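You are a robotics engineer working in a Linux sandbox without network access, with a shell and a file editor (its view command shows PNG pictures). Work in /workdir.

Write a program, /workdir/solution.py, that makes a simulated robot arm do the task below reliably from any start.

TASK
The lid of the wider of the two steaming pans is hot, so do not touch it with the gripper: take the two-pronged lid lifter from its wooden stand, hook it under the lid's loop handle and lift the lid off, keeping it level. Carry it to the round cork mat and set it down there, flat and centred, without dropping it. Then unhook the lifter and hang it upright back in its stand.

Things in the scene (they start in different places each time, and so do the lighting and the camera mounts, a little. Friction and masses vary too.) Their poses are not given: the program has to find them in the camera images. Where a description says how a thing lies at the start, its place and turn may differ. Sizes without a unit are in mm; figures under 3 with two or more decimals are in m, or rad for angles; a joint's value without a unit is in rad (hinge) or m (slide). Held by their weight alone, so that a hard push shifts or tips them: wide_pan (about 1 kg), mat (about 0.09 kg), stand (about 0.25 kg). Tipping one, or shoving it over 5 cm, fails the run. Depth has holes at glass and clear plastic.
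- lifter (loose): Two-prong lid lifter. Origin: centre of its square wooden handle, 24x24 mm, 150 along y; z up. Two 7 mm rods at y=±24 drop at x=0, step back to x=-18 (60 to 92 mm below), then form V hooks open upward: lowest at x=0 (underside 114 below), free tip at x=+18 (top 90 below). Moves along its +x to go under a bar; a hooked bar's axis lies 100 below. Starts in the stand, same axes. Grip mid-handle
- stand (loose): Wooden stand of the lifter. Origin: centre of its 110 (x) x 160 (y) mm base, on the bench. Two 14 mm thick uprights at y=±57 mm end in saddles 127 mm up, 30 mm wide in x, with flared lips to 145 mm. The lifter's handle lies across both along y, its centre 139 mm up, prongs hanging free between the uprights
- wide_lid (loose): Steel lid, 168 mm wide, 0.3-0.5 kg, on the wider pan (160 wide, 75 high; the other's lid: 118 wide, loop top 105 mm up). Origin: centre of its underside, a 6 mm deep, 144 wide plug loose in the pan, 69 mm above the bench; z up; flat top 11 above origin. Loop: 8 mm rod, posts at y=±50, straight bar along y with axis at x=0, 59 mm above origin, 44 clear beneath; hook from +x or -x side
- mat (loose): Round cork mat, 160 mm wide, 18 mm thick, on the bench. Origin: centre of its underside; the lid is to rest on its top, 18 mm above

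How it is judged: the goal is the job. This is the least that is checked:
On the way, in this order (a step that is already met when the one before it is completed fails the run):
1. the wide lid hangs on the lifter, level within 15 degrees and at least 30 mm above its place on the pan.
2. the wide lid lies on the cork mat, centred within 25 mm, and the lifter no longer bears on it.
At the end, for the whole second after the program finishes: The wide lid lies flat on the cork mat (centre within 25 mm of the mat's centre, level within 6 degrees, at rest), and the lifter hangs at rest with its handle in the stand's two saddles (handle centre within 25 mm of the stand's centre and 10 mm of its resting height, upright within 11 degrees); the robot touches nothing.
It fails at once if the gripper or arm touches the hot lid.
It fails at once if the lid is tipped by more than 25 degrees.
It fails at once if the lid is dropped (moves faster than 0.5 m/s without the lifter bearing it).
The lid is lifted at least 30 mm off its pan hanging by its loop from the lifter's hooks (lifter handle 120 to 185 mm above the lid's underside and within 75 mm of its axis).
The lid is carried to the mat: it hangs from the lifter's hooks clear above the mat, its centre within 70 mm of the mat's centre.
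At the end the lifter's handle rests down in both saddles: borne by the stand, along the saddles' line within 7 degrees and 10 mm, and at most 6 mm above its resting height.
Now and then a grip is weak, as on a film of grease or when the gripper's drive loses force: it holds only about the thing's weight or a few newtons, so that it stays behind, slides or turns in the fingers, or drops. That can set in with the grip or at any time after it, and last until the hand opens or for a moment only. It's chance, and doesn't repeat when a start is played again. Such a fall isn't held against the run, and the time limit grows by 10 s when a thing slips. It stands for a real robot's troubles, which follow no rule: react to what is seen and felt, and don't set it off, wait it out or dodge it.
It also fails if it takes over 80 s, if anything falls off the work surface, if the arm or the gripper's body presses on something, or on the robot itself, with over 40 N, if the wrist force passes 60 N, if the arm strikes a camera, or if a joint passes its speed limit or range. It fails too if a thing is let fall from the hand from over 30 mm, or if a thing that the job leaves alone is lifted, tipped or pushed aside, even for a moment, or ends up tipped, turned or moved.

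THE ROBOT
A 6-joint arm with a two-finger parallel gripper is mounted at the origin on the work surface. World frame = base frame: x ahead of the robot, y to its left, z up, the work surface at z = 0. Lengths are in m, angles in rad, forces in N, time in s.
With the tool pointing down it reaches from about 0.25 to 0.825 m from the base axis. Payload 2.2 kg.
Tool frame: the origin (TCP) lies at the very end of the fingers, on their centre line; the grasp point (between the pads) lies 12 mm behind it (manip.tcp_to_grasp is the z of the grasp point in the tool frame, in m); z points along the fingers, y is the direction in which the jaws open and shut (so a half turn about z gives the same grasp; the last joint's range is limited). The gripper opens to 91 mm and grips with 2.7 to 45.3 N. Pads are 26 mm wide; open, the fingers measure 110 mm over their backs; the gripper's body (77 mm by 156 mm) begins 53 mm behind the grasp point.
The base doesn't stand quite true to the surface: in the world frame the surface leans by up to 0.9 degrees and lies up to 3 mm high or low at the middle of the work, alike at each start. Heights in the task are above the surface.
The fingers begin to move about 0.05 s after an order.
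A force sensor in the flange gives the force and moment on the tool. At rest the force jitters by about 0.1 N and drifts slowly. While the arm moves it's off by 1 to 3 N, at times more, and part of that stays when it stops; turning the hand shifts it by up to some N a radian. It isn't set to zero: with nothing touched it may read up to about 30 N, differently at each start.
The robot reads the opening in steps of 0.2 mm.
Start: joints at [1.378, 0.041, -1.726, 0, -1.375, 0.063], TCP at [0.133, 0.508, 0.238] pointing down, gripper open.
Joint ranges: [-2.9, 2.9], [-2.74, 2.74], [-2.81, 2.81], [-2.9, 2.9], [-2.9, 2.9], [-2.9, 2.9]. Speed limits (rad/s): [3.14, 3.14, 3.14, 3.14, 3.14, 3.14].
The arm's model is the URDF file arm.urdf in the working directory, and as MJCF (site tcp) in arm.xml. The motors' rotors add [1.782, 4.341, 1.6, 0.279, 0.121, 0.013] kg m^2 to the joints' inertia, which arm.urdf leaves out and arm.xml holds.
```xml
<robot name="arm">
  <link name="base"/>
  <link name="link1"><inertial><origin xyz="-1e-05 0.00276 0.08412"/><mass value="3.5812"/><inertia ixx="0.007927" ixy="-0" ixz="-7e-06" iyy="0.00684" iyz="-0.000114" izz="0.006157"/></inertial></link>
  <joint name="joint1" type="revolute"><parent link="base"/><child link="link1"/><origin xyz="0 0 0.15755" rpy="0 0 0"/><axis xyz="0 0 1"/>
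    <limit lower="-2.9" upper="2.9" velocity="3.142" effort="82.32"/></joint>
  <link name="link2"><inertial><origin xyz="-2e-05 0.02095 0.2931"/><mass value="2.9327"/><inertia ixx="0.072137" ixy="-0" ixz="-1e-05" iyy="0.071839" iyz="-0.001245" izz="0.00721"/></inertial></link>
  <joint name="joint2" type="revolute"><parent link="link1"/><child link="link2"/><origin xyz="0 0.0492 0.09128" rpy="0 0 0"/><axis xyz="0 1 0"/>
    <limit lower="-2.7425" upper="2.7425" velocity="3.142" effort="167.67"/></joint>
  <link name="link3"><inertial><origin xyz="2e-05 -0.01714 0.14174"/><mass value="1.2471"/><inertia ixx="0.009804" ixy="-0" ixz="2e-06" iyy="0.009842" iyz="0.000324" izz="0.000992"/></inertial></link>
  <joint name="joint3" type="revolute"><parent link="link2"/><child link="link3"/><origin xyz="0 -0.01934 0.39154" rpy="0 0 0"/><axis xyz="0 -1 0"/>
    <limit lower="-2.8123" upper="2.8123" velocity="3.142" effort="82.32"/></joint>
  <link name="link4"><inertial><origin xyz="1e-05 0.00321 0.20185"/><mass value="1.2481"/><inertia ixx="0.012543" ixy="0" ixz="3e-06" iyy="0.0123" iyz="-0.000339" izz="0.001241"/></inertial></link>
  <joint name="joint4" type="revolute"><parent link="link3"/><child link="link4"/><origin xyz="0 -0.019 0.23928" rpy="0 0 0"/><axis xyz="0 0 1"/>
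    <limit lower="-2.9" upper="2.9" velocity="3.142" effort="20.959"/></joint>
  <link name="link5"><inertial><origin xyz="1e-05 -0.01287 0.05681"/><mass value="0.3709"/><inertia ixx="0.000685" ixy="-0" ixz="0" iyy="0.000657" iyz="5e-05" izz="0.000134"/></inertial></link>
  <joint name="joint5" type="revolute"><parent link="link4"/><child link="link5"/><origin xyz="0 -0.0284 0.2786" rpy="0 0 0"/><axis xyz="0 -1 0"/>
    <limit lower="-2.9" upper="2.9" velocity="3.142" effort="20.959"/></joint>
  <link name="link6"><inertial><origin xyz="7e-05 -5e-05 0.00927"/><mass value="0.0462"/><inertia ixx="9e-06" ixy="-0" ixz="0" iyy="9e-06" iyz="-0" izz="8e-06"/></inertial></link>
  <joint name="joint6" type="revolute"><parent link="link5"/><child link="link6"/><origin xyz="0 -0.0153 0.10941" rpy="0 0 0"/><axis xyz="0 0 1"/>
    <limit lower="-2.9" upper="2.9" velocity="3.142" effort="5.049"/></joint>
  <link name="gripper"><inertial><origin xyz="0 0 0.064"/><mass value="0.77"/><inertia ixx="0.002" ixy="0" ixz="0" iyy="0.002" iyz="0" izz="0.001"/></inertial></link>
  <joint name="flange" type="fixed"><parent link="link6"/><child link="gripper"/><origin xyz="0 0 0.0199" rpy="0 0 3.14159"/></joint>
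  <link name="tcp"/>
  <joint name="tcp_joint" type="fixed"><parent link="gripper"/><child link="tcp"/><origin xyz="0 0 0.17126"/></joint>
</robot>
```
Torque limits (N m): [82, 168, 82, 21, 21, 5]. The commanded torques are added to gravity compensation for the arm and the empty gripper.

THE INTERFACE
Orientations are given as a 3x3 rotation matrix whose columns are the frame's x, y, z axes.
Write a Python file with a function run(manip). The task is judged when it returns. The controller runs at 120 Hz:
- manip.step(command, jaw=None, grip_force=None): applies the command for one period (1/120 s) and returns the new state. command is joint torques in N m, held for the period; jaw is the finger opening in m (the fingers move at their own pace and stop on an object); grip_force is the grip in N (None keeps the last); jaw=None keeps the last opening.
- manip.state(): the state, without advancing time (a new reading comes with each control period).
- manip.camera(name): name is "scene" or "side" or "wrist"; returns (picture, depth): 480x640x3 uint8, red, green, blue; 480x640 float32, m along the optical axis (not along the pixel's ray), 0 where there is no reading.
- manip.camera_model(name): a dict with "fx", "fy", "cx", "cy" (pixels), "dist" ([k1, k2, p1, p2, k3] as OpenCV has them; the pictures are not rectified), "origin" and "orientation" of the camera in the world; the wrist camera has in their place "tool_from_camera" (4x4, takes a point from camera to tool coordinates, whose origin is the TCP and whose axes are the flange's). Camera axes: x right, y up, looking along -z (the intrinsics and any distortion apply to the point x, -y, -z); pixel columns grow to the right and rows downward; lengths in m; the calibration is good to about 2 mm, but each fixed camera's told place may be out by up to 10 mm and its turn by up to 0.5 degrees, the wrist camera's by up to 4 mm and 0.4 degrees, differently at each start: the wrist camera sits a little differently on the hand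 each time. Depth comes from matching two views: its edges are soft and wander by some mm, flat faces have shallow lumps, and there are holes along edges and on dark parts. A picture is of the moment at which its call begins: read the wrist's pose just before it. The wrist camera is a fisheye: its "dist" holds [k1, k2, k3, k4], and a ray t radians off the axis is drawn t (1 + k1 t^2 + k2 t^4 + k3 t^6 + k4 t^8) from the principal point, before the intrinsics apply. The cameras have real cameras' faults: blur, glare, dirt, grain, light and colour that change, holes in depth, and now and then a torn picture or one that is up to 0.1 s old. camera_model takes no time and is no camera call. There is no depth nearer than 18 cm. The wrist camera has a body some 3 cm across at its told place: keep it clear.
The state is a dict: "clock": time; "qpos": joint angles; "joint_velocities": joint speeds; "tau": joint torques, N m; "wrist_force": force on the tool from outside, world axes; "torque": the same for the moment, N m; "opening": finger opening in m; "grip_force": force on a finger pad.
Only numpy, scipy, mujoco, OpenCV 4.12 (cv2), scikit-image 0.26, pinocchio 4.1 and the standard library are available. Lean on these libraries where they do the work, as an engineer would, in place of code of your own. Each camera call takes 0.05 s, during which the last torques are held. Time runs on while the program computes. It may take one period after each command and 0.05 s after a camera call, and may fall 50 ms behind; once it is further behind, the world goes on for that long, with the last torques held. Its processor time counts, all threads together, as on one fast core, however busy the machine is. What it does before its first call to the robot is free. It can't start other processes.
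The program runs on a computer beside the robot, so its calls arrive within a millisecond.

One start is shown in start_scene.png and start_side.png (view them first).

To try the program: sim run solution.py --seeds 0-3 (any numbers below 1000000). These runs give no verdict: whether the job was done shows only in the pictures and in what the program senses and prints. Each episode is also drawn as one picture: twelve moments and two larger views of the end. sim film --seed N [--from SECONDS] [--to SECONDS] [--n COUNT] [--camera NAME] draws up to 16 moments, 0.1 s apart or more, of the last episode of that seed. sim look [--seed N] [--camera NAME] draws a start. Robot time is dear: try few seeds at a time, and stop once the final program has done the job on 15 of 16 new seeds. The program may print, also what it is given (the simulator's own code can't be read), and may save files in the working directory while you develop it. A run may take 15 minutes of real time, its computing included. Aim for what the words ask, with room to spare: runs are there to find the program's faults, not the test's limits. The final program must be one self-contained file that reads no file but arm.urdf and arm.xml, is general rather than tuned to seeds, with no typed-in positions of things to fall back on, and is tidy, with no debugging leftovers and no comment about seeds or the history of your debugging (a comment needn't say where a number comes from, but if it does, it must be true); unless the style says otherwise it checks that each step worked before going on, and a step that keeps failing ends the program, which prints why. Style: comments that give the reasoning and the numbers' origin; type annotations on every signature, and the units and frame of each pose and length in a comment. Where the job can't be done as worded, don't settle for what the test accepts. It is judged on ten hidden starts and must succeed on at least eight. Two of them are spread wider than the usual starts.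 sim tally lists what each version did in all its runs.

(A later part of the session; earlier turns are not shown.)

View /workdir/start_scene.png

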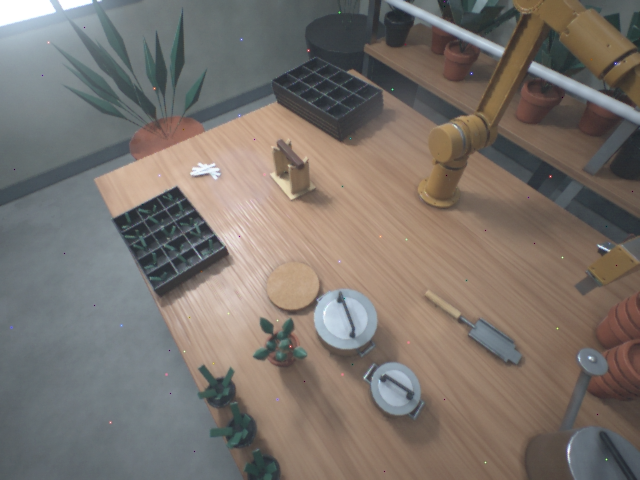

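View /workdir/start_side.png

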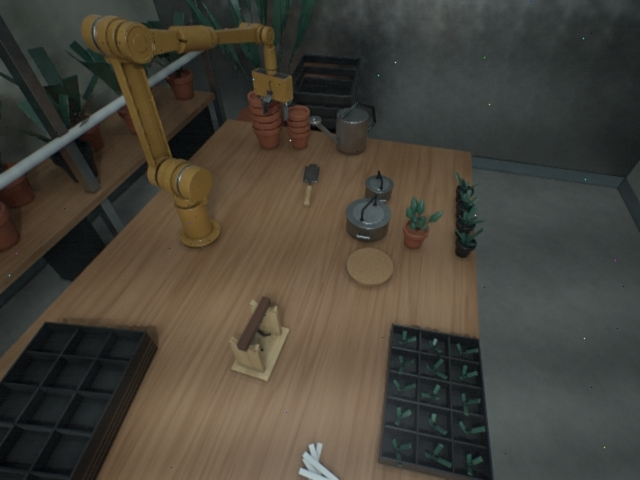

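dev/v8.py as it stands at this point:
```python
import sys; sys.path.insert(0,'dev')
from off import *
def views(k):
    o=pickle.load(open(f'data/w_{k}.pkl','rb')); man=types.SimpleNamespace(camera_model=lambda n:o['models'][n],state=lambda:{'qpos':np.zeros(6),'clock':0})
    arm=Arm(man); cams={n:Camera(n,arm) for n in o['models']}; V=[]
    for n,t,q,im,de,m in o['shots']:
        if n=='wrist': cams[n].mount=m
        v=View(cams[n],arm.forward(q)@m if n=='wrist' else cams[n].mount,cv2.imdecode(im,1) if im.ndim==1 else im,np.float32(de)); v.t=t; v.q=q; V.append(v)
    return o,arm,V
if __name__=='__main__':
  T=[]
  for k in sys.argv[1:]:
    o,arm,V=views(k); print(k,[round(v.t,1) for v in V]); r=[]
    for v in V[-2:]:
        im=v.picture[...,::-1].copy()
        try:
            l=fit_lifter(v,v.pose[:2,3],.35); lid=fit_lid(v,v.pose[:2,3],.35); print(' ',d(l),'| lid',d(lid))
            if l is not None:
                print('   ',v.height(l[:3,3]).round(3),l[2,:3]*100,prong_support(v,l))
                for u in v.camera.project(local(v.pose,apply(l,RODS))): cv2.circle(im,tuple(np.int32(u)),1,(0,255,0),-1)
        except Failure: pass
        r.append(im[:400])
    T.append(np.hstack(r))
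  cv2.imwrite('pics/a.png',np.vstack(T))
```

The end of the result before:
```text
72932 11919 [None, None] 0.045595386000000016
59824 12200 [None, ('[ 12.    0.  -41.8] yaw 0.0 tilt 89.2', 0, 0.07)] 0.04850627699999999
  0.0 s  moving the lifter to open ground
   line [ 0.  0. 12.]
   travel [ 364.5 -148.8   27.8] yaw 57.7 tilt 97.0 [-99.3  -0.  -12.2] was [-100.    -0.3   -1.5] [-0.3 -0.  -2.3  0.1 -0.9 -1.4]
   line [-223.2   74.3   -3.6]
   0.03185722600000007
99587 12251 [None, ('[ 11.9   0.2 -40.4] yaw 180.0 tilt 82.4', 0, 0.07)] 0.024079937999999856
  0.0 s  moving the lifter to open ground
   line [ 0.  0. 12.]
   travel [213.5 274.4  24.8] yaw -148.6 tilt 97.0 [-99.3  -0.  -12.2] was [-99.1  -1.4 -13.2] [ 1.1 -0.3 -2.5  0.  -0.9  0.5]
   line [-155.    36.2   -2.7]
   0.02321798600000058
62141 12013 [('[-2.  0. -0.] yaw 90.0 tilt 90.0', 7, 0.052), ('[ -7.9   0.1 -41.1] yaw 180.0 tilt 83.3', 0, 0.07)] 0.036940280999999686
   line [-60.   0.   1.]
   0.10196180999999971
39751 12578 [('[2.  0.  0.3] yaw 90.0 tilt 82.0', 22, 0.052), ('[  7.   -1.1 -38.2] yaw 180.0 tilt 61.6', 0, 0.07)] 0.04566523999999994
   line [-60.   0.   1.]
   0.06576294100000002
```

```bash
cd /workdir; cat > dev/fault.json <<'EOF'
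{"39751":{"kind":"drop","at":"place_on_mat","delay":1.6,"last":0.3},
"62141":{"kind":"drop","at":"lid_is_at","delay":0.0,"last":0.3},
"59824":{"kind":"drop","at":"hang_lifter","delay":1.3,"last":0.3},
"99587":{"kind":"weak","at":"place_on_mat","delay":0.5,"last":100}}
EOF
time sim run dev/wrap.py --seeds 2,21,22,23
```

```text
seed 2: ran (33.8 s, 0.72 s of it while the program computed)
  peaks (forces smoothed over 0.04 s; joint_speed as a share of its limit): {'wrist_N': 8.16, 'joint_speed': 0.73}
  printed:
    key 39751 {'kind': 'drop', 'at': 'place_on_mat', 'delay': 1.6, 'last': 0.3}
     11.0 s  mat at [ 0.683 -0.097  0.019], lid at [0.515 0.141 0.069], stand at [ 0.49  -0.342  0.005]
     22.0 s  the lid hangs on the hooks (4.8 N)
    [inject drop at 23.6]
     24.3 s  the lifter has slipped out of the fingers
    Traceback (most recent call last):
      File "/workdir/dev/wrap.py", line 37, in run
        try: spy.job=solution.Job(spy); spy.job.perform()
                                        ~~~~~~~~~~~~~~~^^
      File "/workdir/solution.py", line 1125, in perform
        self.attempt()
        ~~~~~~~~~~~~^^
      File "/workdir/solution.py", line 1097, in attempt
        self.free_lifter()
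        ~~~~~~~~~~~~~~~~^^
      File "/workdir/solution.py", line 948, in free_lifter
        raise Failure("the lifter is caught and cannot be freed")
    solution.Failure: the lifter is caught and cannot be freed
seed 21: ran (60.76 s, 0.57 s of it while the program computed)
  peaks (forces smoothed over 0.04 s; joint_speed as a share of its limit): {'wrist_N': 8.64, 'joint_speed': 0.73}
  printed:
    key 59824 {'kind': 'drop', 'at': 'hang_lifter', 'delay': 1.3, 'last': 0.3}
      9.4 s  mat at [0.63  0.006 0.02 ], lid at [0.548 0.366 0.068], stand at [ 0.571 -0.237  0.005]
     21.1 s  the lid hangs on the hooks (4.1 N)
     27.0 s  the lid lies on the mat
    [inject drop at 30.1]
     31.0 s  the lifter has slipped out of the fingers
     41.6 s  moving the lifter to open ground
    Traceback (most recent call last):
      File "/workdir/dev/wrap.py", line 37, in run
        try: spy.job=solution.Job(spy); spy.job.perform()
                                        ~~~~~~~~~~~~~~~^^
      File "/workdir/solution.py", line 1125, in perform
        self.attempt()
        ~~~~~~~~~~~~^^
      File "/workdir/solution.py", line 1099, in attempt
        self.right_lifter()
        ~~~~~~~~~~~~~~~~~^^
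      File "/workdir/solution.py", line 996, in right_lifter
        self.seat(seat)
        ~~~~~~~~~^^^^^^
      File "/workdir/solution.py", line 958, in seat
        raise Failure("the lifter does not go down into its stand")
    solution.Failure: the lifter does not go down into its stand
seed 22: ran (54.54 s, 0.48 s of it while the program computed)
  peaks (forces smoothed over 0.04 s; joint_speed as a share of its limit): {'wrist_N': 8.4, 'joint_speed': 0.73}
  printed:
    key 62141 {'kind': 'drop', 'at': 'lid_is_at', 'delay': 0.0, 'last': 0.3}
      9.0 s  mat at [0.599 0.061 0.019], lid at [0.611 0.284 0.067], stand at [ 0.501 -0.255  0.005]
     13.1 s  the handle has slipped 5 mm down and 0 mm along, and turned 0 degrees
     22.6 s  the handle has slipped 12 mm down and -0 mm along, and turned 0 degrees
     38.5 s  the lid hangs on the hooks (3.3 N)
    [inject drop at 38.5]
     39.1 s  the lifter has slipped out of the fingers
    Traceback (most recent call last):
      File "/workdir/dev/wrap.py", line 37, in run
        try: spy.job=solution.Job(spy); spy.job.perform()
                                        ~~~~~~~~~~~~~~~^^
      File "/workdir/solution.py", line 1125, in perform
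        self.attempt()
        ~~~~~~~~~~~~^^
      File "/workdir/solution.py", line 1099, in attempt
        self.right_lifter()
        ~~~~~~~~~~~~~~~~~^^
      File "/workdir/solution.py", line 996, in right_lifter
        self.seat(seat)
        ~~~~~~~~~^^^^^^
      File "/workdir/solution.py", line 958, in seat
        raise Failure("the lifter does not go down into its stand")
    solution.Failure: the lifter does not go down into its stand
seed 23: stopped at 90.00 s: out of time (90.0 s, 0.76 s of it while the program computed)
  peaks (forces smoothed over 0.04 s; joint_speed as a share of its limit): {'wrist_N': 8.17, 'joint_speed': 0.73}
  printed:
    key 99587 {'kind': 'weak', 'at': 'place_on_mat', 'delay': 0.5, 'last': 100}
      9.5 s  mat at [0.631 0.022 0.021], lid at [0.493 0.304 0.071], stand at [ 0.579 -0.293  0.007]
     13.9 s  the handle has slipped 12 mm down and -0 mm along, and turned 0 degrees
     30.5 s  the lid hangs on the hooks (5.0 N)
    [inject weak at 31.0]
     31.6 s  the lifter has slipped out of the fingers
     39.0 s  moving the lifter to open ground
     72.9 s  the lid hangs on the hooks (4.6 N)
     78.0 s  the lid lies on the mat
seed 2 drawn, picture: /workdir/pics/film_25_2.png
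seed 21 drawn, picture: /workdir/pics/film_25_21.png
seed 22 drawn, picture: /workdir/pics/film_25_22.png
seed 23 drawn, picture: /workdir/pics/film_25_23.png
4 run

real	2m34.676s
user	0m0.034s
sys	0m0.005s
```

```bash
cd /workdir; python3 -c "
import cv2,numpy as np
I=[cv2.imread(f'pics/film_25_{s}.png')[675:] for s in (2,21,22)]
cv2.imwrite('pics/b.png',np.vstack(I))"; python3 dev/v8.py 39751 59824 62141 99587 | grep -v '^ '; cat > dev/v10.py <<'EOF'
import sys; sys.path.insert(0,'dev')
from v8 import *
o,arm,V=views(sys.argv[1]); L=o['log']; t0,t1,n=map(float,sys.argv[2:5])
for r in L[(L[:,0]>t0)&(L[:,0]<t1)][::int(n)]: T=arm.forward(r[1:7]); print('%.2f'%r[0],T[:3,3]*1e3,T[:3,2]*100,r[1:7],r[7:10],round(r[10]*1e3,1))
EOF
python3 dev/v10.py 59824 57.5 60 10;  python3 dev/v10.py 62141 51.5 54 10
```

View /workdir/pics/b.png

```text
39751 [0.0, 0.1, 2.6, 3.6, 5.1, 8.0, 9.5, 10.2, 10.9, 14.6, 15.1, 18.6, 21.9, 22.0, 27.6, 28.2, 28.8, 32.3]
59824 [0.1, 0.1, 2.4, 3.5, 5.0, 7.9, 9.4, 13.3, 13.8, 17.7, 21.0, 21.1, 24.9, 26.9, 26.9, 33.8, 34.6, 36.1, 37.6, 49.5, 52.3]
62141 [0.0, 0.1, 2.2, 3.0, 4.6, 7.5, 9.0, 12.5, 13.0, 13.0, 17.3, 18.7, 22.0, 22.5, 22.6, 27.4, 30.9, 31.4, 35.0, 38.4, 38.4, 42.4, 43.0, 46.3]
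99587 [0.1, 0.1, 2.5, 3.5, 5.0, 7.9, 9.4, 13.2, 13.7, 17.4, 20.8, 20.8, 24.9, 25.5, 26.9, 28.4]
57.51 [ 575.4 -239.   316.3] [ 90.2 -26.4 -34.1] [-0.4 -0.4 -2.4 -1.   0.2 -0.7] [-4.2  4.8 -0.3] 23.7
57.59 [ 575.6 -238.8  314.9] [ 90.2 -26.3 -34.1] [-0.4 -0.4 -2.4 -0.9  0.2 -0.7] [-4.6  5.1 -0.4] 23.7
57.67 [ 575.4 -238.7  311.9] [ 90.2 -26.3 -34.2] [-0.4 -0.4 -2.4 -0.9  0.2 -0.7] [-4.5  4.9 -0.9] 23.7
57.76 [ 575.4 -238.7  308.2] [ 90.2 -26.3 -34.3] [-0.4 -0.3 -2.4 -0.9  0.2 -0.8] [-4.5  5.1 -1.3] 23.7
57.84 [ 575.4 -238.6  303.2] [ 90.2 -26.3 -34.2] [-0.4 -0.3 -2.4 -0.8  0.2 -0.8] [-3.7  5.4 -0.9] 23.7
57.92 [ 575.4 -238.6  296.7] [ 90.2 -26.3 -34.2] [-0.4 -0.3 -2.4 -0.7  0.2 -0.9] [-4.8  5.  -0.7] 23.7
58.01 [ 575.4 -238.7  288.7] [ 90.2 -26.3 -34.2] [-0.4 -0.3 -2.4 -0.7  0.2 -1. ] [-5.1  4.8 -0.4] 23.7
58.09 [ 575.4 -238.7  279.5] [ 90.2 -26.3 -34.2] [-0.4 -0.3 -2.4 -0.6  0.2 -1. ] [-4.6  5.1 -0.4] 23.7
58.17 [ 575.4 -238.7  269.3] [ 90.2 -26.3 -34.2] [-0.4 -0.3 -2.4 -0.5  0.2 -1.1] [-4.5  4.  -0.4] 23.7
58.26 [ 575.4 -238.7  258.3] [ 90.2 -26.3 -34.2] [-0.4 -0.3 -2.4 -0.5  0.2 -1.2] [-4.4  5.  -1.2] 23.7
58.34 [ 575.5 -238.7  246.9] [ 90.2 -26.3 -34.2] [-0.4 -0.2 -2.4 -0.4  0.3 -1.2] [-5.   5.2 -0.5] 23.7
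58.42 [ 575.4 -238.7  235.3] [ 90.2 -26.3 -34.2] [-0.4 -0.2 -2.4 -0.4  0.3 -1.3] [-4.6  4.7 -0.6] 23.7
58.51 [ 575.4 -238.7  223.8] [ 90.2 -26.3 -34.2] [-0.4 -0.2 -2.4 -0.3  0.3 -1.3] [-4.5  5.  -1.5] 23.7
58.59 [ 575.4 -238.8  212.8] [ 90.2 -26.3 -34.2] [-0.4 -0.2 -2.4 -0.3  0.4 -1.3] [-4.3  4.9 -0.4] 23.7
58.67 [ 575.4 -238.8  202.6] [ 90.2 -26.3 -34.2] [-0.4 -0.1 -2.4 -0.3  0.4 -1.3] [-5.1  4.6 -1.5] 23.7
58.76 [ 575.4 -238.9  193.6] [ 90.2 -26.3 -34.2] [-0.4 -0.1 -2.4 -0.3  0.4 -1.4] [-4.2  5.4  1.7] 23.7
58.84 [ 576.8 -239.   188.7] [ 90.5 -26.3 -33.4] [-0.4 -0.1 -2.4 -0.2  0.4 -1.4] [ 1.3  3.1 12.4] 23.9
58.92 [ 576.6 -238.9  188.7] [ 90.5 -26.3 -33.4] [-0.4 -0.1 -2.4 -0.2  0.4 -1.4] [-3.5  5.  -0. ] 23.7
59.01 [ 576.6 -238.9  188.7] [ 90.5 -26.3 -33.4] [-0.4 -0.1 -2.4 -0.2  0.4 -1.4] [-4.7  5.1 -1.9] 23.7
59.09 [ 576.6 -238.9  188.7] [ 90.5 -26.3 -33.4] [-0.4 -0.1 -2.4 -0.2  0.4 -1.4] [-4.3  4.8 -1.2] 23.7
59.17 [ 576.6 -238.9  188.8] [ 90.5 -26.3 -33.4] [-0.4 -0.1 -2.4 -0.2  0.4 -1.4] [-3.9  4.6 -0.7] 23.7
59.26 [ 576.5 -239.   187.8] [ 90.4 -26.3 -33.6] [-0.4 -0.1 -2.4 -0.2  0.4 -1.4] [-3.1  4.4  1.5] 23.7
59.34 [ 576.6 -239.2  186.7] [ 90.4 -26.3 -33.5] [-0.4 -0.1 -2.4 -0.2  0.4 -1.4] [-4.3  5.4  5.3] 23.9
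59.42 [ 576.6 -239.2  186.7] [ 90.4 -26.3 -33.6] [-0.4 -0.1 -2.4 -0.2  0.4 -1.4] [-4.7  5.   4.4] 23.7
51.51 [ 511.6 -240.3  330.2] [ 92.3  14.  -35.9] [-0.9 -0.3 -2.2  1.3 -1.  -0.1] [ -2.2  -8.9 -20. ] 23.9
51.59 [ 507.6 -249.8  331.5] [ 93.   11.6 -34.8] [-0.9 -0.3 -2.2  1.3 -1.  -0.1] [ -2.1  -8.6 -20.8] 23.9
51.67 [ 505.9 -253.8  332. ] [ 93.3  10.6 -34.3] [-0.9 -0.3 -2.2  1.3 -1.  -0.1] [ -2.   -7.9 -20.4] 23.9
51.76 [ 505.6 -254.4  332.1] [ 93.4  10.4 -34.2] [-0.9 -0.3 -2.2  1.3 -1.  -0.1] [ -1.3  -7.7 -20.9] 23.9
51.84 [ 505.6 -254.4  332.1] [ 93.4  10.4 -34.2] [-0.9 -0.3 -2.2  1.3 -1.  -0.1] [ -1.5  -8.1 -20.9] 23.9
51.92 [ 505.6 -254.4  332.1] [ 93.4  10.4 -34.2] [-0.9 -0.3 -2.2  1.3 -1.  -0.1] [ -1.8  -7.8 -20.6] 23.9
52.01 [ 505.5 -254.3  328.9] [ 93.4  10.4 -34.3] [-0.9 -0.3 -2.2  1.3 -1.  -0.1] [ -2.2  -7.7 -20.1] 23.9
52.09 [ 505.4 -254.6  322. ] [ 93.4  10.4 -34.3] [-0.9 -0.3 -2.2  1.4 -1.  -0.1] [ -2.4  -8.1 -21. ] 23.9
52.17 [ 505.5 -254.6  316.6] [ 93.4  10.4 -34.2] [-0.9 -0.3 -2.2  1.4 -1.  -0.2] [ -2.1  -8.2 -21.9] 23.9
52.26 [ 505.6 -254.4  315.8] [ 93.4  10.4 -34.2] [-0.9 -0.3 -2.2  1.4 -1.  -0.2] [ -2.   -7.8 -19.7] 23.9
52.34 [ 505.6 -254.4  315.8] [ 93.4  10.4 -34.2] [-0.9 -0.3 -2.2  1.4 -1.  -0.2] [ -1.8  -7.8 -20.1] 23.9
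52.42 [ 505.6 -254.4  315.7] [ 93.4  10.4 -34.2] [-0.9 -0.3 -2.2  1.4 -1.  -0.2] [ -1.8  -7.5 -21. ] 23.9
52.51 [ 505.5 -254.2  314.4] [ 93.4  10.5 -34.2] [-0.9 -0.3 -2.2  1.4 -1.  -0.2] [ -1.6  -8.  -20.3] 23.9
52.59 [ 505.5 -254.4  311. ] [ 93.4  10.4 -34.3] [-0.9 -0.3 -2.2  1.4 -1.  -0.2] [ -2.   -7.5 -19.7] 23.9
52.67 [ 505.4 -254.7  305.2] [ 93.4  10.3 -34.2] [-0.9 -0.3 -2.2  1.4 -1.  -0.2] [ -2.7  -7.5 -19.9] 23.9
52.76 [ 505.6 -254.8  296.7] [ 93.4  10.3 -34.1] [-0.9 -0.3 -2.2  1.4 -1.  -0.2] [ -1.6  -8.5 -15.9] 23.9
52.84 [ 505.5 -254.7  284.8] [ 93.4  10.4 -34.2] [-0.9 -0.3 -2.2  1.4 -1.  -0.3] [ -2.   -8.5 -16.8] 23.9
52.92 [ 505.5 -254.7  270.5] [ 93.4  10.4 -34.2] [-0.9 -0.2 -2.2  1.4 -0.9 -0.3] [ -2.1  -7.7 -17.1] 23.9
53.01 [ 505.9 -254.8  262.4] [ 93.4  10.4 -34.1] [-0.9 -0.2 -2.2  1.5 -0.9 -0.3] [ -5.1  -6.9 -12.1] 23.9
53.09 [ 505.7 -254.8  263. ] [ 93.5  10.3 -34.1] [-0.9 -0.2 -2.2  1.5 -0.9 -0.3] [ -6.5  -7.4 -13. ] 23.9
53.17 [ 505.7 -254.8  263. ] [ 93.5  10.3 -34.1] [-0.9 -0.2 -2.2  1.5 -0.9 -0.3] [ -3.4  -7.6 -14.8] 23.9
```

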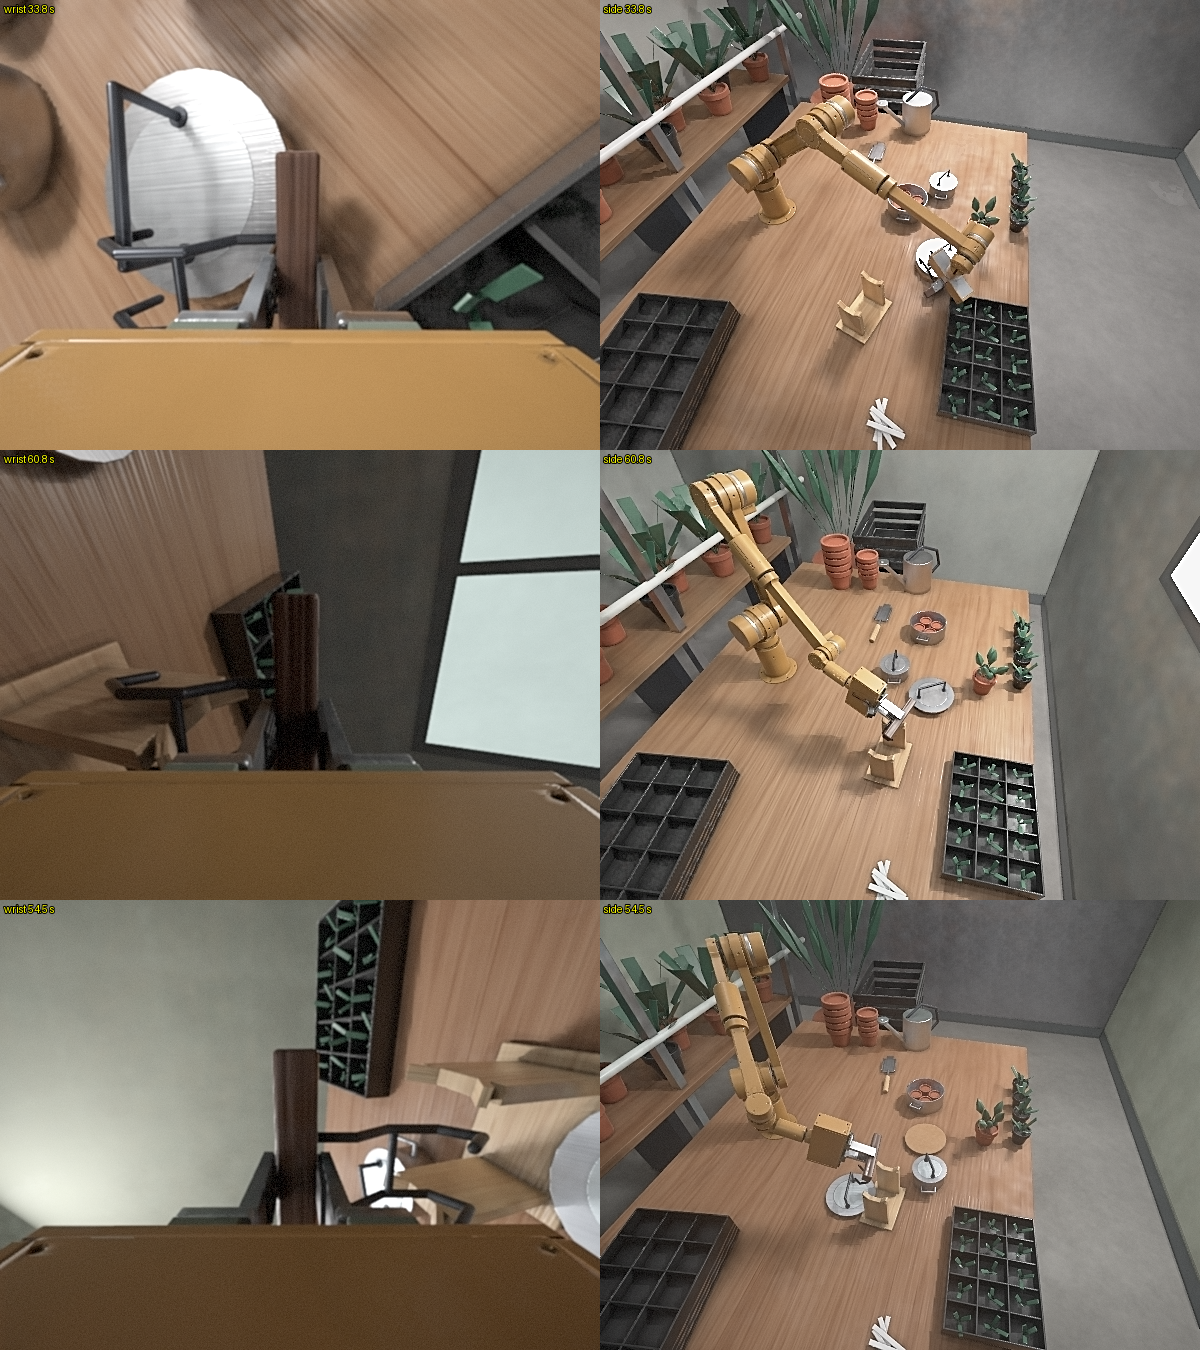

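```bash
cd /workdir; sim film --seed 22 --from 46.2 --to 49.5 --n 12 --camera wrist; cat > dev/v11.py <<'EOF'
import sys; sys.path.insert(0,'dev')
from v8 import *
o,arm,V=views('59824'); l=fit_lifter(V[6],V[6].pose[:2,3],.2); S=from_axes(l[:3,1],UP,l[:3,3]); T=[]
for i in (6,16,17,18,19):
    v=V[i]; print(v.t,d(fit_stand(v,S))); im=v.picture[:400,:,::-1].copy()
    P=v.points[v.solid]; P=local(S,P[abs(v.height(P)-.141)<.004]); P=P[np.hypot(P[:,0],P[:,1])<.15]
    for p in P: im[int(100+p[0]*600),int(100+p[1]*600)]=(0,255,0)
    cv2.rectangle(im,(100-34,100-19),(100+34,100+19),(0,0,255)); T.append(im)
cv2.imwrite('pics/a.png',np.vstack([np.hstack(T[:2]),np.hstack(T[2:4])]))
EOF
python3 dev/v11.py; python3 dev/v10.py 62141 46.2 48.6 12; ls pics | grep part
```

View /workdir/pics/a.png

View /workdir/pics/part_2_22.png

```text
picture: /workdir/pics/part_2_22.png
9.3917 [ 571.7 -237.7    5.3] yaw -16.2 tilt 0.0
34.6417 None
36.1083 None
37.575 None
49.45 None
46.21 [528.8 297.7  86.2] [ 11.8  -2.5 -99.3] [ 0.6  0.3 -1.7 -0.1 -1.  -0.8] [ -4.3  -9.9 -16. ] 23.9
46.42 [528.8 297.7  86.2] [ 11.8  -2.5 -99.3] [ 0.6  0.3 -1.7 -0.1 -1.  -0.8] [ -4.2 -10.1 -15.5] 23.9
46.52 [528.8 297.7  86.2] [ 11.8  -2.5 -99.3] [ 0.6  0.3 -1.7 -0.1 -1.  -0.8] [ -3.8  -9.6 -15. ] 23.9
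46.62 [527.7 297.4  86. ] [ 11.7  -2.5 -99.3] [ 0.6  0.3 -1.8 -0.1 -1.  -0.8] [ -2.8  -9.6 -14.2] 23.9
46.73 [525.6 297.6  86. ] [ 11.8  -2.4 -99.3] [ 0.6  0.3 -1.8 -0.1 -1.  -0.8] [ -0.2 -10.5 -15.3] 23.9
46.83 [522.1 297.5  86. ] [ 11.9  -2.4 -99.3] [ 0.6  0.3 -1.8 -0.1 -1.  -0.8] [  0. -10. -15.] 23.9
46.92 [517.1 297.5  86.1] [ 11.8  -2.5 -99.3] [ 0.6  0.3 -1.8 -0.1 -1.  -0.8] [  0.2 -10.4 -14.9] 23.9
47.02 [511.1 297.5  86.1] [ 11.8  -2.5 -99.3] [ 0.6  0.3 -1.8 -0.1 -1.  -0.8] [  0.5  -9.4 -14.8] 23.9
47.12 [504.4 297.5  86.2] [ 11.8  -2.5 -99.3] [ 0.6  0.3 -1.8 -0.1 -1.  -0.8] [ -0.4 -10.3 -15.2] 23.9
47.23 [497.3 297.5  86.3] [ 11.7  -2.5 -99.3] [ 0.6  0.2 -1.8 -0.1 -1.  -0.8] [ -0.1 -10.4 -15.1] 23.9
47.33 [490.4 297.5  86.4] [ 11.7  -2.5 -99.3] [ 0.6  0.2 -1.8 -0.1 -1.  -0.8] [  0.3  -9.3 -15.9] 23.9
47.42 [484.  297.5  86.5] [ 11.7  -2.5 -99.3] [ 0.7  0.2 -1.9 -0.1 -1.  -0.7] [ -0.8  -9.5 -16.1] 23.9
47.52 [478.5 297.5  86.6] [ 11.7  -2.5 -99.3] [ 0.7  0.2 -1.9 -0.1 -1.  -0.7] [ -0.3 -10.3 -16.8] 23.9
47.62 [474.1 297.4  86.6] [ 11.7  -2.5 -99.3] [ 0.7  0.2 -1.9 -0.1 -1.  -0.7] [ -0.8 -10.1 -17.2] 23.9
47.73 [471.1 297.4  86.7] [ 11.7  -2.5 -99.3] [ 0.7  0.2 -1.9 -0.1 -1.  -0.7] [ -0.8 -10.  -17.3] 23.9
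47.83 [469.3 297.4  86.7] [ 11.7  -2.5 -99.3] [ 0.7  0.2 -1.9 -0.1 -1.  -0.7] [ -1.4 -10.3 -18.3] 23.9
47.92 [468.8 297.3  86.8] [ 11.7  -2.5 -99.3] [ 0.7  0.2 -1.9 -0.1 -1.  -0.7] [ -1.2 -10.1 -18.7] 23.9
48.02 [468.9 297.3  86.8] [ 11.7  -2.5 -99.3] [ 0.7  0.2 -1.9 -0.1 -1.  -0.7] [ -1.1  -9.7 -19. ] 23.9
48.12 [468.9 297.4  86.7] [ 11.7  -2.5 -99.3] [ 0.7  0.2 -1.9 -0.1 -1.  -0.7] [ -2.3 -10.6 -19. ] 23.9
48.23 [469.  297.4  86.9] [ 11.7  -2.5 -99.3] [ 0.7  0.2 -1.9 -0.1 -1.  -0.7] [ -1.8 -10.3 -21.8] 23.9
48.33 [469.  297.2  90.5] [ 11.8  -2.5 -99.3] [ 0.7  0.2 -1.9 -0.1 -1.  -0.7] [ -1.2 -10.3 -21.9] 23.9
48.42 [468.8 297.2  99.2] [ 11.7  -2.5 -99.3] [ 0.7  0.2 -1.9 -0.1 -1.  -0.7] [ -4.2 -10.  -20.7] 23.9
48.52 [468.9 297.3 113.6] [ 11.7  -2.5 -99.3] [ 0.7  0.2 -1.9 -0.1 -1.  -0.7] [ -3.9  -9.9 -19.8] 23.9
part_0_6.png
part_1_0.png
part_2_22.png
```

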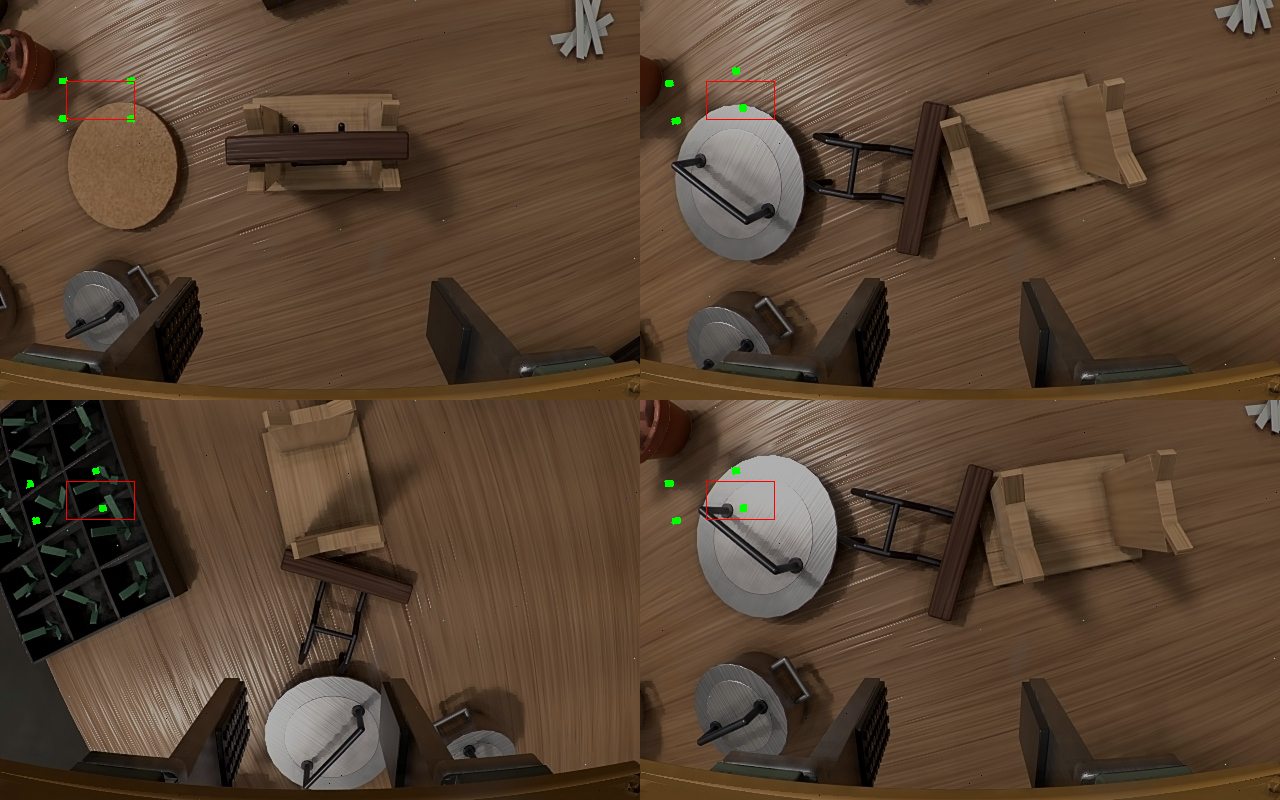

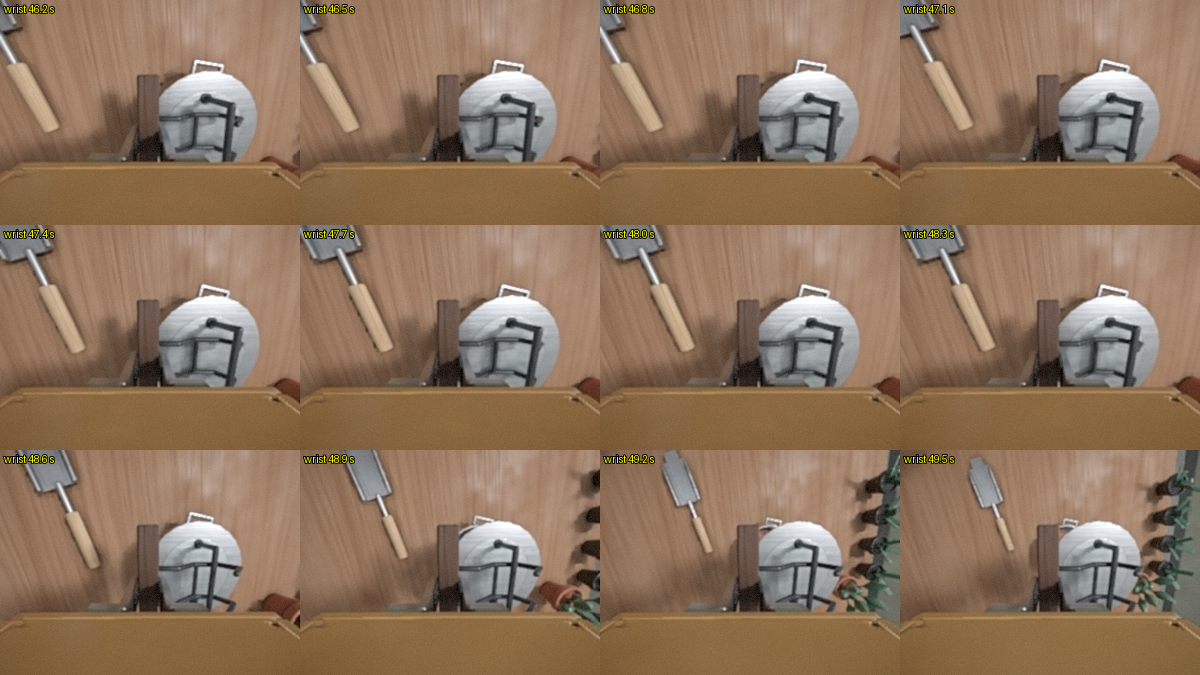

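```bash
cd /workdir; cat > dev/v12.py <<'EOF'
import sys; sys.path.insert(0,'dev')
from v8 import *
for k in ('39751','59824','62141','72932','02945','45128','99587'):
    o,arm,V=views(k); l=next(x for x in (fit_lifter(v,v.pose[:2,3],.14) for v in V[4:9]) if x is not None)
    for v in V[4:9]:
        if v.t>11.5 or v.pose[2,3]<.38: continue
        for face,m in v.faces(l[:2,3],.14):
            lo,hi=np.percentile(local(face,m)[:,:2],[1,99],axis=0); w,n=hi-lo
            if n>.11 and w<.04:
                h=face@shift(*(lo+hi)/2,-.012); h=h if h[:3,0]@l[:3,0]>0 else h@turn('z',np.pi)
                print(k,round(v.t,1),(hi-lo)*1e3,'cam',local(l,v.pose[:3,3])*1e3,[[round(prong_support(v,h@turn('z',a)@turn('y',np.radians(t))),2) for t in(-2,0,2)] for a in(0,np.pi)])
EOF
python3 dev/v12.py
```

```text
39751 5.1 [ 21.5 142.6] cam [-14.9  -8.8 277.4] [[0.05, 0.2, 0.27], [0.0, 0.0, 0.0]]
39751 5.1 [ 36.4 126.3] cam [-14.9  -8.8 277.4] [[0.0, 0.0, 0.0], [0.0, 0.0, 0.0]]
39751 8.0 [ 21.2 143.3] cam [ -3.6   9.8 278.1] [[0.03, 0.0, 0.0], [-0.27, -0.32, -0.32]]
39751 8.0 [ 36.9 121.7] cam [ -3.6   9.8 278.1] [[0.0, 0.0, 0.0], [0.0, 0.0, 0.0]]
39751 9.5 [ 38.6 114.7] cam [  1.2  -9.3 348.2] [[0.0, 0.0, 0.0], [0.0, 0.0, 0.0]]
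39751 9.5 [ 21.3 143.1] cam [  1.2  -9.3 348.2] [[0.04, 0.0, 0.03], [-0.16, -0.28, -0.22]]
39751 10.2 [ 21.7 142. ] cam [-124.7  -48.8  343.1] [[0.24, 0.39, 0.54], [0.05, 0.05, 0.05]]
39751 10.9 [ 31.8 111.1] cam [ -2.2 -12.2 278.1] [[0.0, 0.0, 0.0], [0.0, 0.0, 0.0]]
39751 10.9 [ 21.6 143.1] cam [ -2.2 -12.2 278.1] [[0.0, 0.0, 0.16], [0.0, 0.0, -0.16]]
59824 5.0 [ 21.8 142.3] cam [ -6.9 -14.6 277.4] [[0.09, 0.22, 0.23], [0.0, 0.0, 0.0]]
59824 5.0 [ 35.8 126.4] cam [ -6.9 -14.6 277.4] [[0.0, 0.0, 0.0], [0.0, 0.0, 0.0]]
59824 7.9 [ 21.5 143.1] cam [  2.8  10.3 277.9] [[0.03, 0.0, 0.0], [-0.14, -0.22, -0.31]]
59824 7.9 [ 34.4 119.6] cam [  2.8  10.3 277.9] [[0.0, 0.0, 0.0], [0.0, 0.0, 0.0]]
59824 9.4 [ 38.8 132.3] cam [ 13.5  -7.1 347.8] [[0.0, 0.0, 0.0], [0.0, 0.0, 0.0]]
59824 9.4 [ 21.4 142.2] cam [ 13.5  -7.1 347.8] [[0.05, 0.03, 0.11], [-0.28, -0.24, -0.32]]
62141 4.6 [ 21.6 141.9] cam [-29.  -14.  277.5] [[0.04, 0.26, 0.28], [0.0, 0.0, 0.0]]
62141 7.5 [ 21.3 142. ] cam [  0.3   7.6 278.7] [[0.03, 0.0, 0.0], [-0.26, -0.32, -0.35]]
62141 7.5 [ 37.  124.6] cam [  0.3   7.6 278.7] [[0.0, 0.0, 0.0], [0.0, 0.0, 0.0]]
62141 9.0 [ 29.6 112.1] cam [  0.4 -12.9 348.7] [[0.0, 0.0, 0.0], [0.0, 0.0, 0.0]]
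62141 9.0 [ 21.  141.5] cam [  0.4 -12.9 348.7] [[0.0, 0.01, 0.08], [0.0, 0.0, -0.07]]
72932 5.1 [ 21.3 142.1] cam [-20.1 -13.9 273.8] [[0.14, 0.22, 0.24], [0.0, 0.0, 0.0]]
72932 5.1 [ 38.6 128.3] cam [-20.1 -13.9 273.8] [[0.0, 0.0, 0.0], [0.0, 0.0, 0.0]]
72932 8.0 [ 21.3 142.4] cam [  1.5   7.5 274.8] [[0.04, 0.03, 0.0], [-0.23, -0.3, -0.35]]
72932 8.0 [ 37.7 125.5] cam [  1.5   7.5 274.8] [[0.0, 0.0, 0.0], [0.0, 0.0, 0.0]]
72932 9.4 [ 28.  110.2] cam [ -0.4 -12.8 344.6] [[0.0, 0.0, 0.0], [0.0, 0.0, 0.0]]
72932 9.4 [ 21.  142.6] cam [ -0.4 -12.8 344.6] [[0.0, 0.01, 0.12], [0.0, 0.0, 0.0]]
02945 4.7 [ 37.2 129.7] cam [ -9.6  -6.  276.6] [[0.0, 0.0, 0.0], [0.0, 0.0, 0.0]]
02945 4.7 [ 21.6 142.8] cam [ -9.6  -6.  276.6] [[0.09, 0.22, 0.23], [0.0, 0.0, 0.0]]
02945 7.6 [ 21.6 142.5] cam [ 12.4   5.  276.5] [[0.07, 0.03, 0.0], [-0.28, -0.3, -0.3]]
45128 4.8 [ 21.5 142.4] cam [ -8.4 -13.6 276.3] [[0.14, 0.19, 0.16], [0.0, 0.0, 0.0]]
45128 4.8 [ 37.5 127.1] cam [ -8.4 -13.6 276.3] [[0.0, 0.0, 0.0], [0.0, 0.0, 0.0]]
45128 7.8 [ 21.3 142.4] cam [  8.8   8.6 276.6] [[0.03, 0.0, 0.0], [-0.27, -0.32, -0.27]]
45128 7.8 [ 36.9 123.8] cam [  8.8   8.6 276.6] [[0.0, 0.0, 0.0], [0.0, 0.0, 0.0]]
45128 9.2 [ 31.5 110.8] cam [ 12.4 -11.4 346.6] [[0.0, 0.0, 0.0], [0.0, 0.0, 0.0]]
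45128 9.2 [ 20.9 142.2] cam [ 12.4 -11.4 346.6] [[0.01, 0.03, 0.07], [0.0, -0.03, -0.23]]
99587 5.0 [ 21.7 142.6] cam [-12.2 -25.6 275.1] [[0.15, 0.23, 0.2], [0.0, 0.0, 0.0]]
99587 5.0 [ 39.9 133.3] cam [-12.2 -25.6 275.1] [[0.0, 0.0, 0.0], [0.0, 0.0, 0.0]]
99587 7.9 [ 21.7 142.7] cam [  4.7  11.4 275.5] [[0.03, 0.0, 0.0], [-0.18, -0.31, -0.35]]
99587 7.9 [ 35.  119.5] cam [  4.7  11.4 275.5] [[0.0, 0.0, 0.0], [0.0, 0.0, 0.0]]
99587 9.4 [ 38.9 135.7] cam [ 14.2  -6.6 345.4] [[0.0, 0.0, 0.0], [0.0, 0.0, 0.0]]
99587 9.4 [ 21.6 143.1] cam [ 14.2  -6.6 345.4] [[0.05, 0.03, 0.09], [-0.24, -0.27, -0.24]]
```

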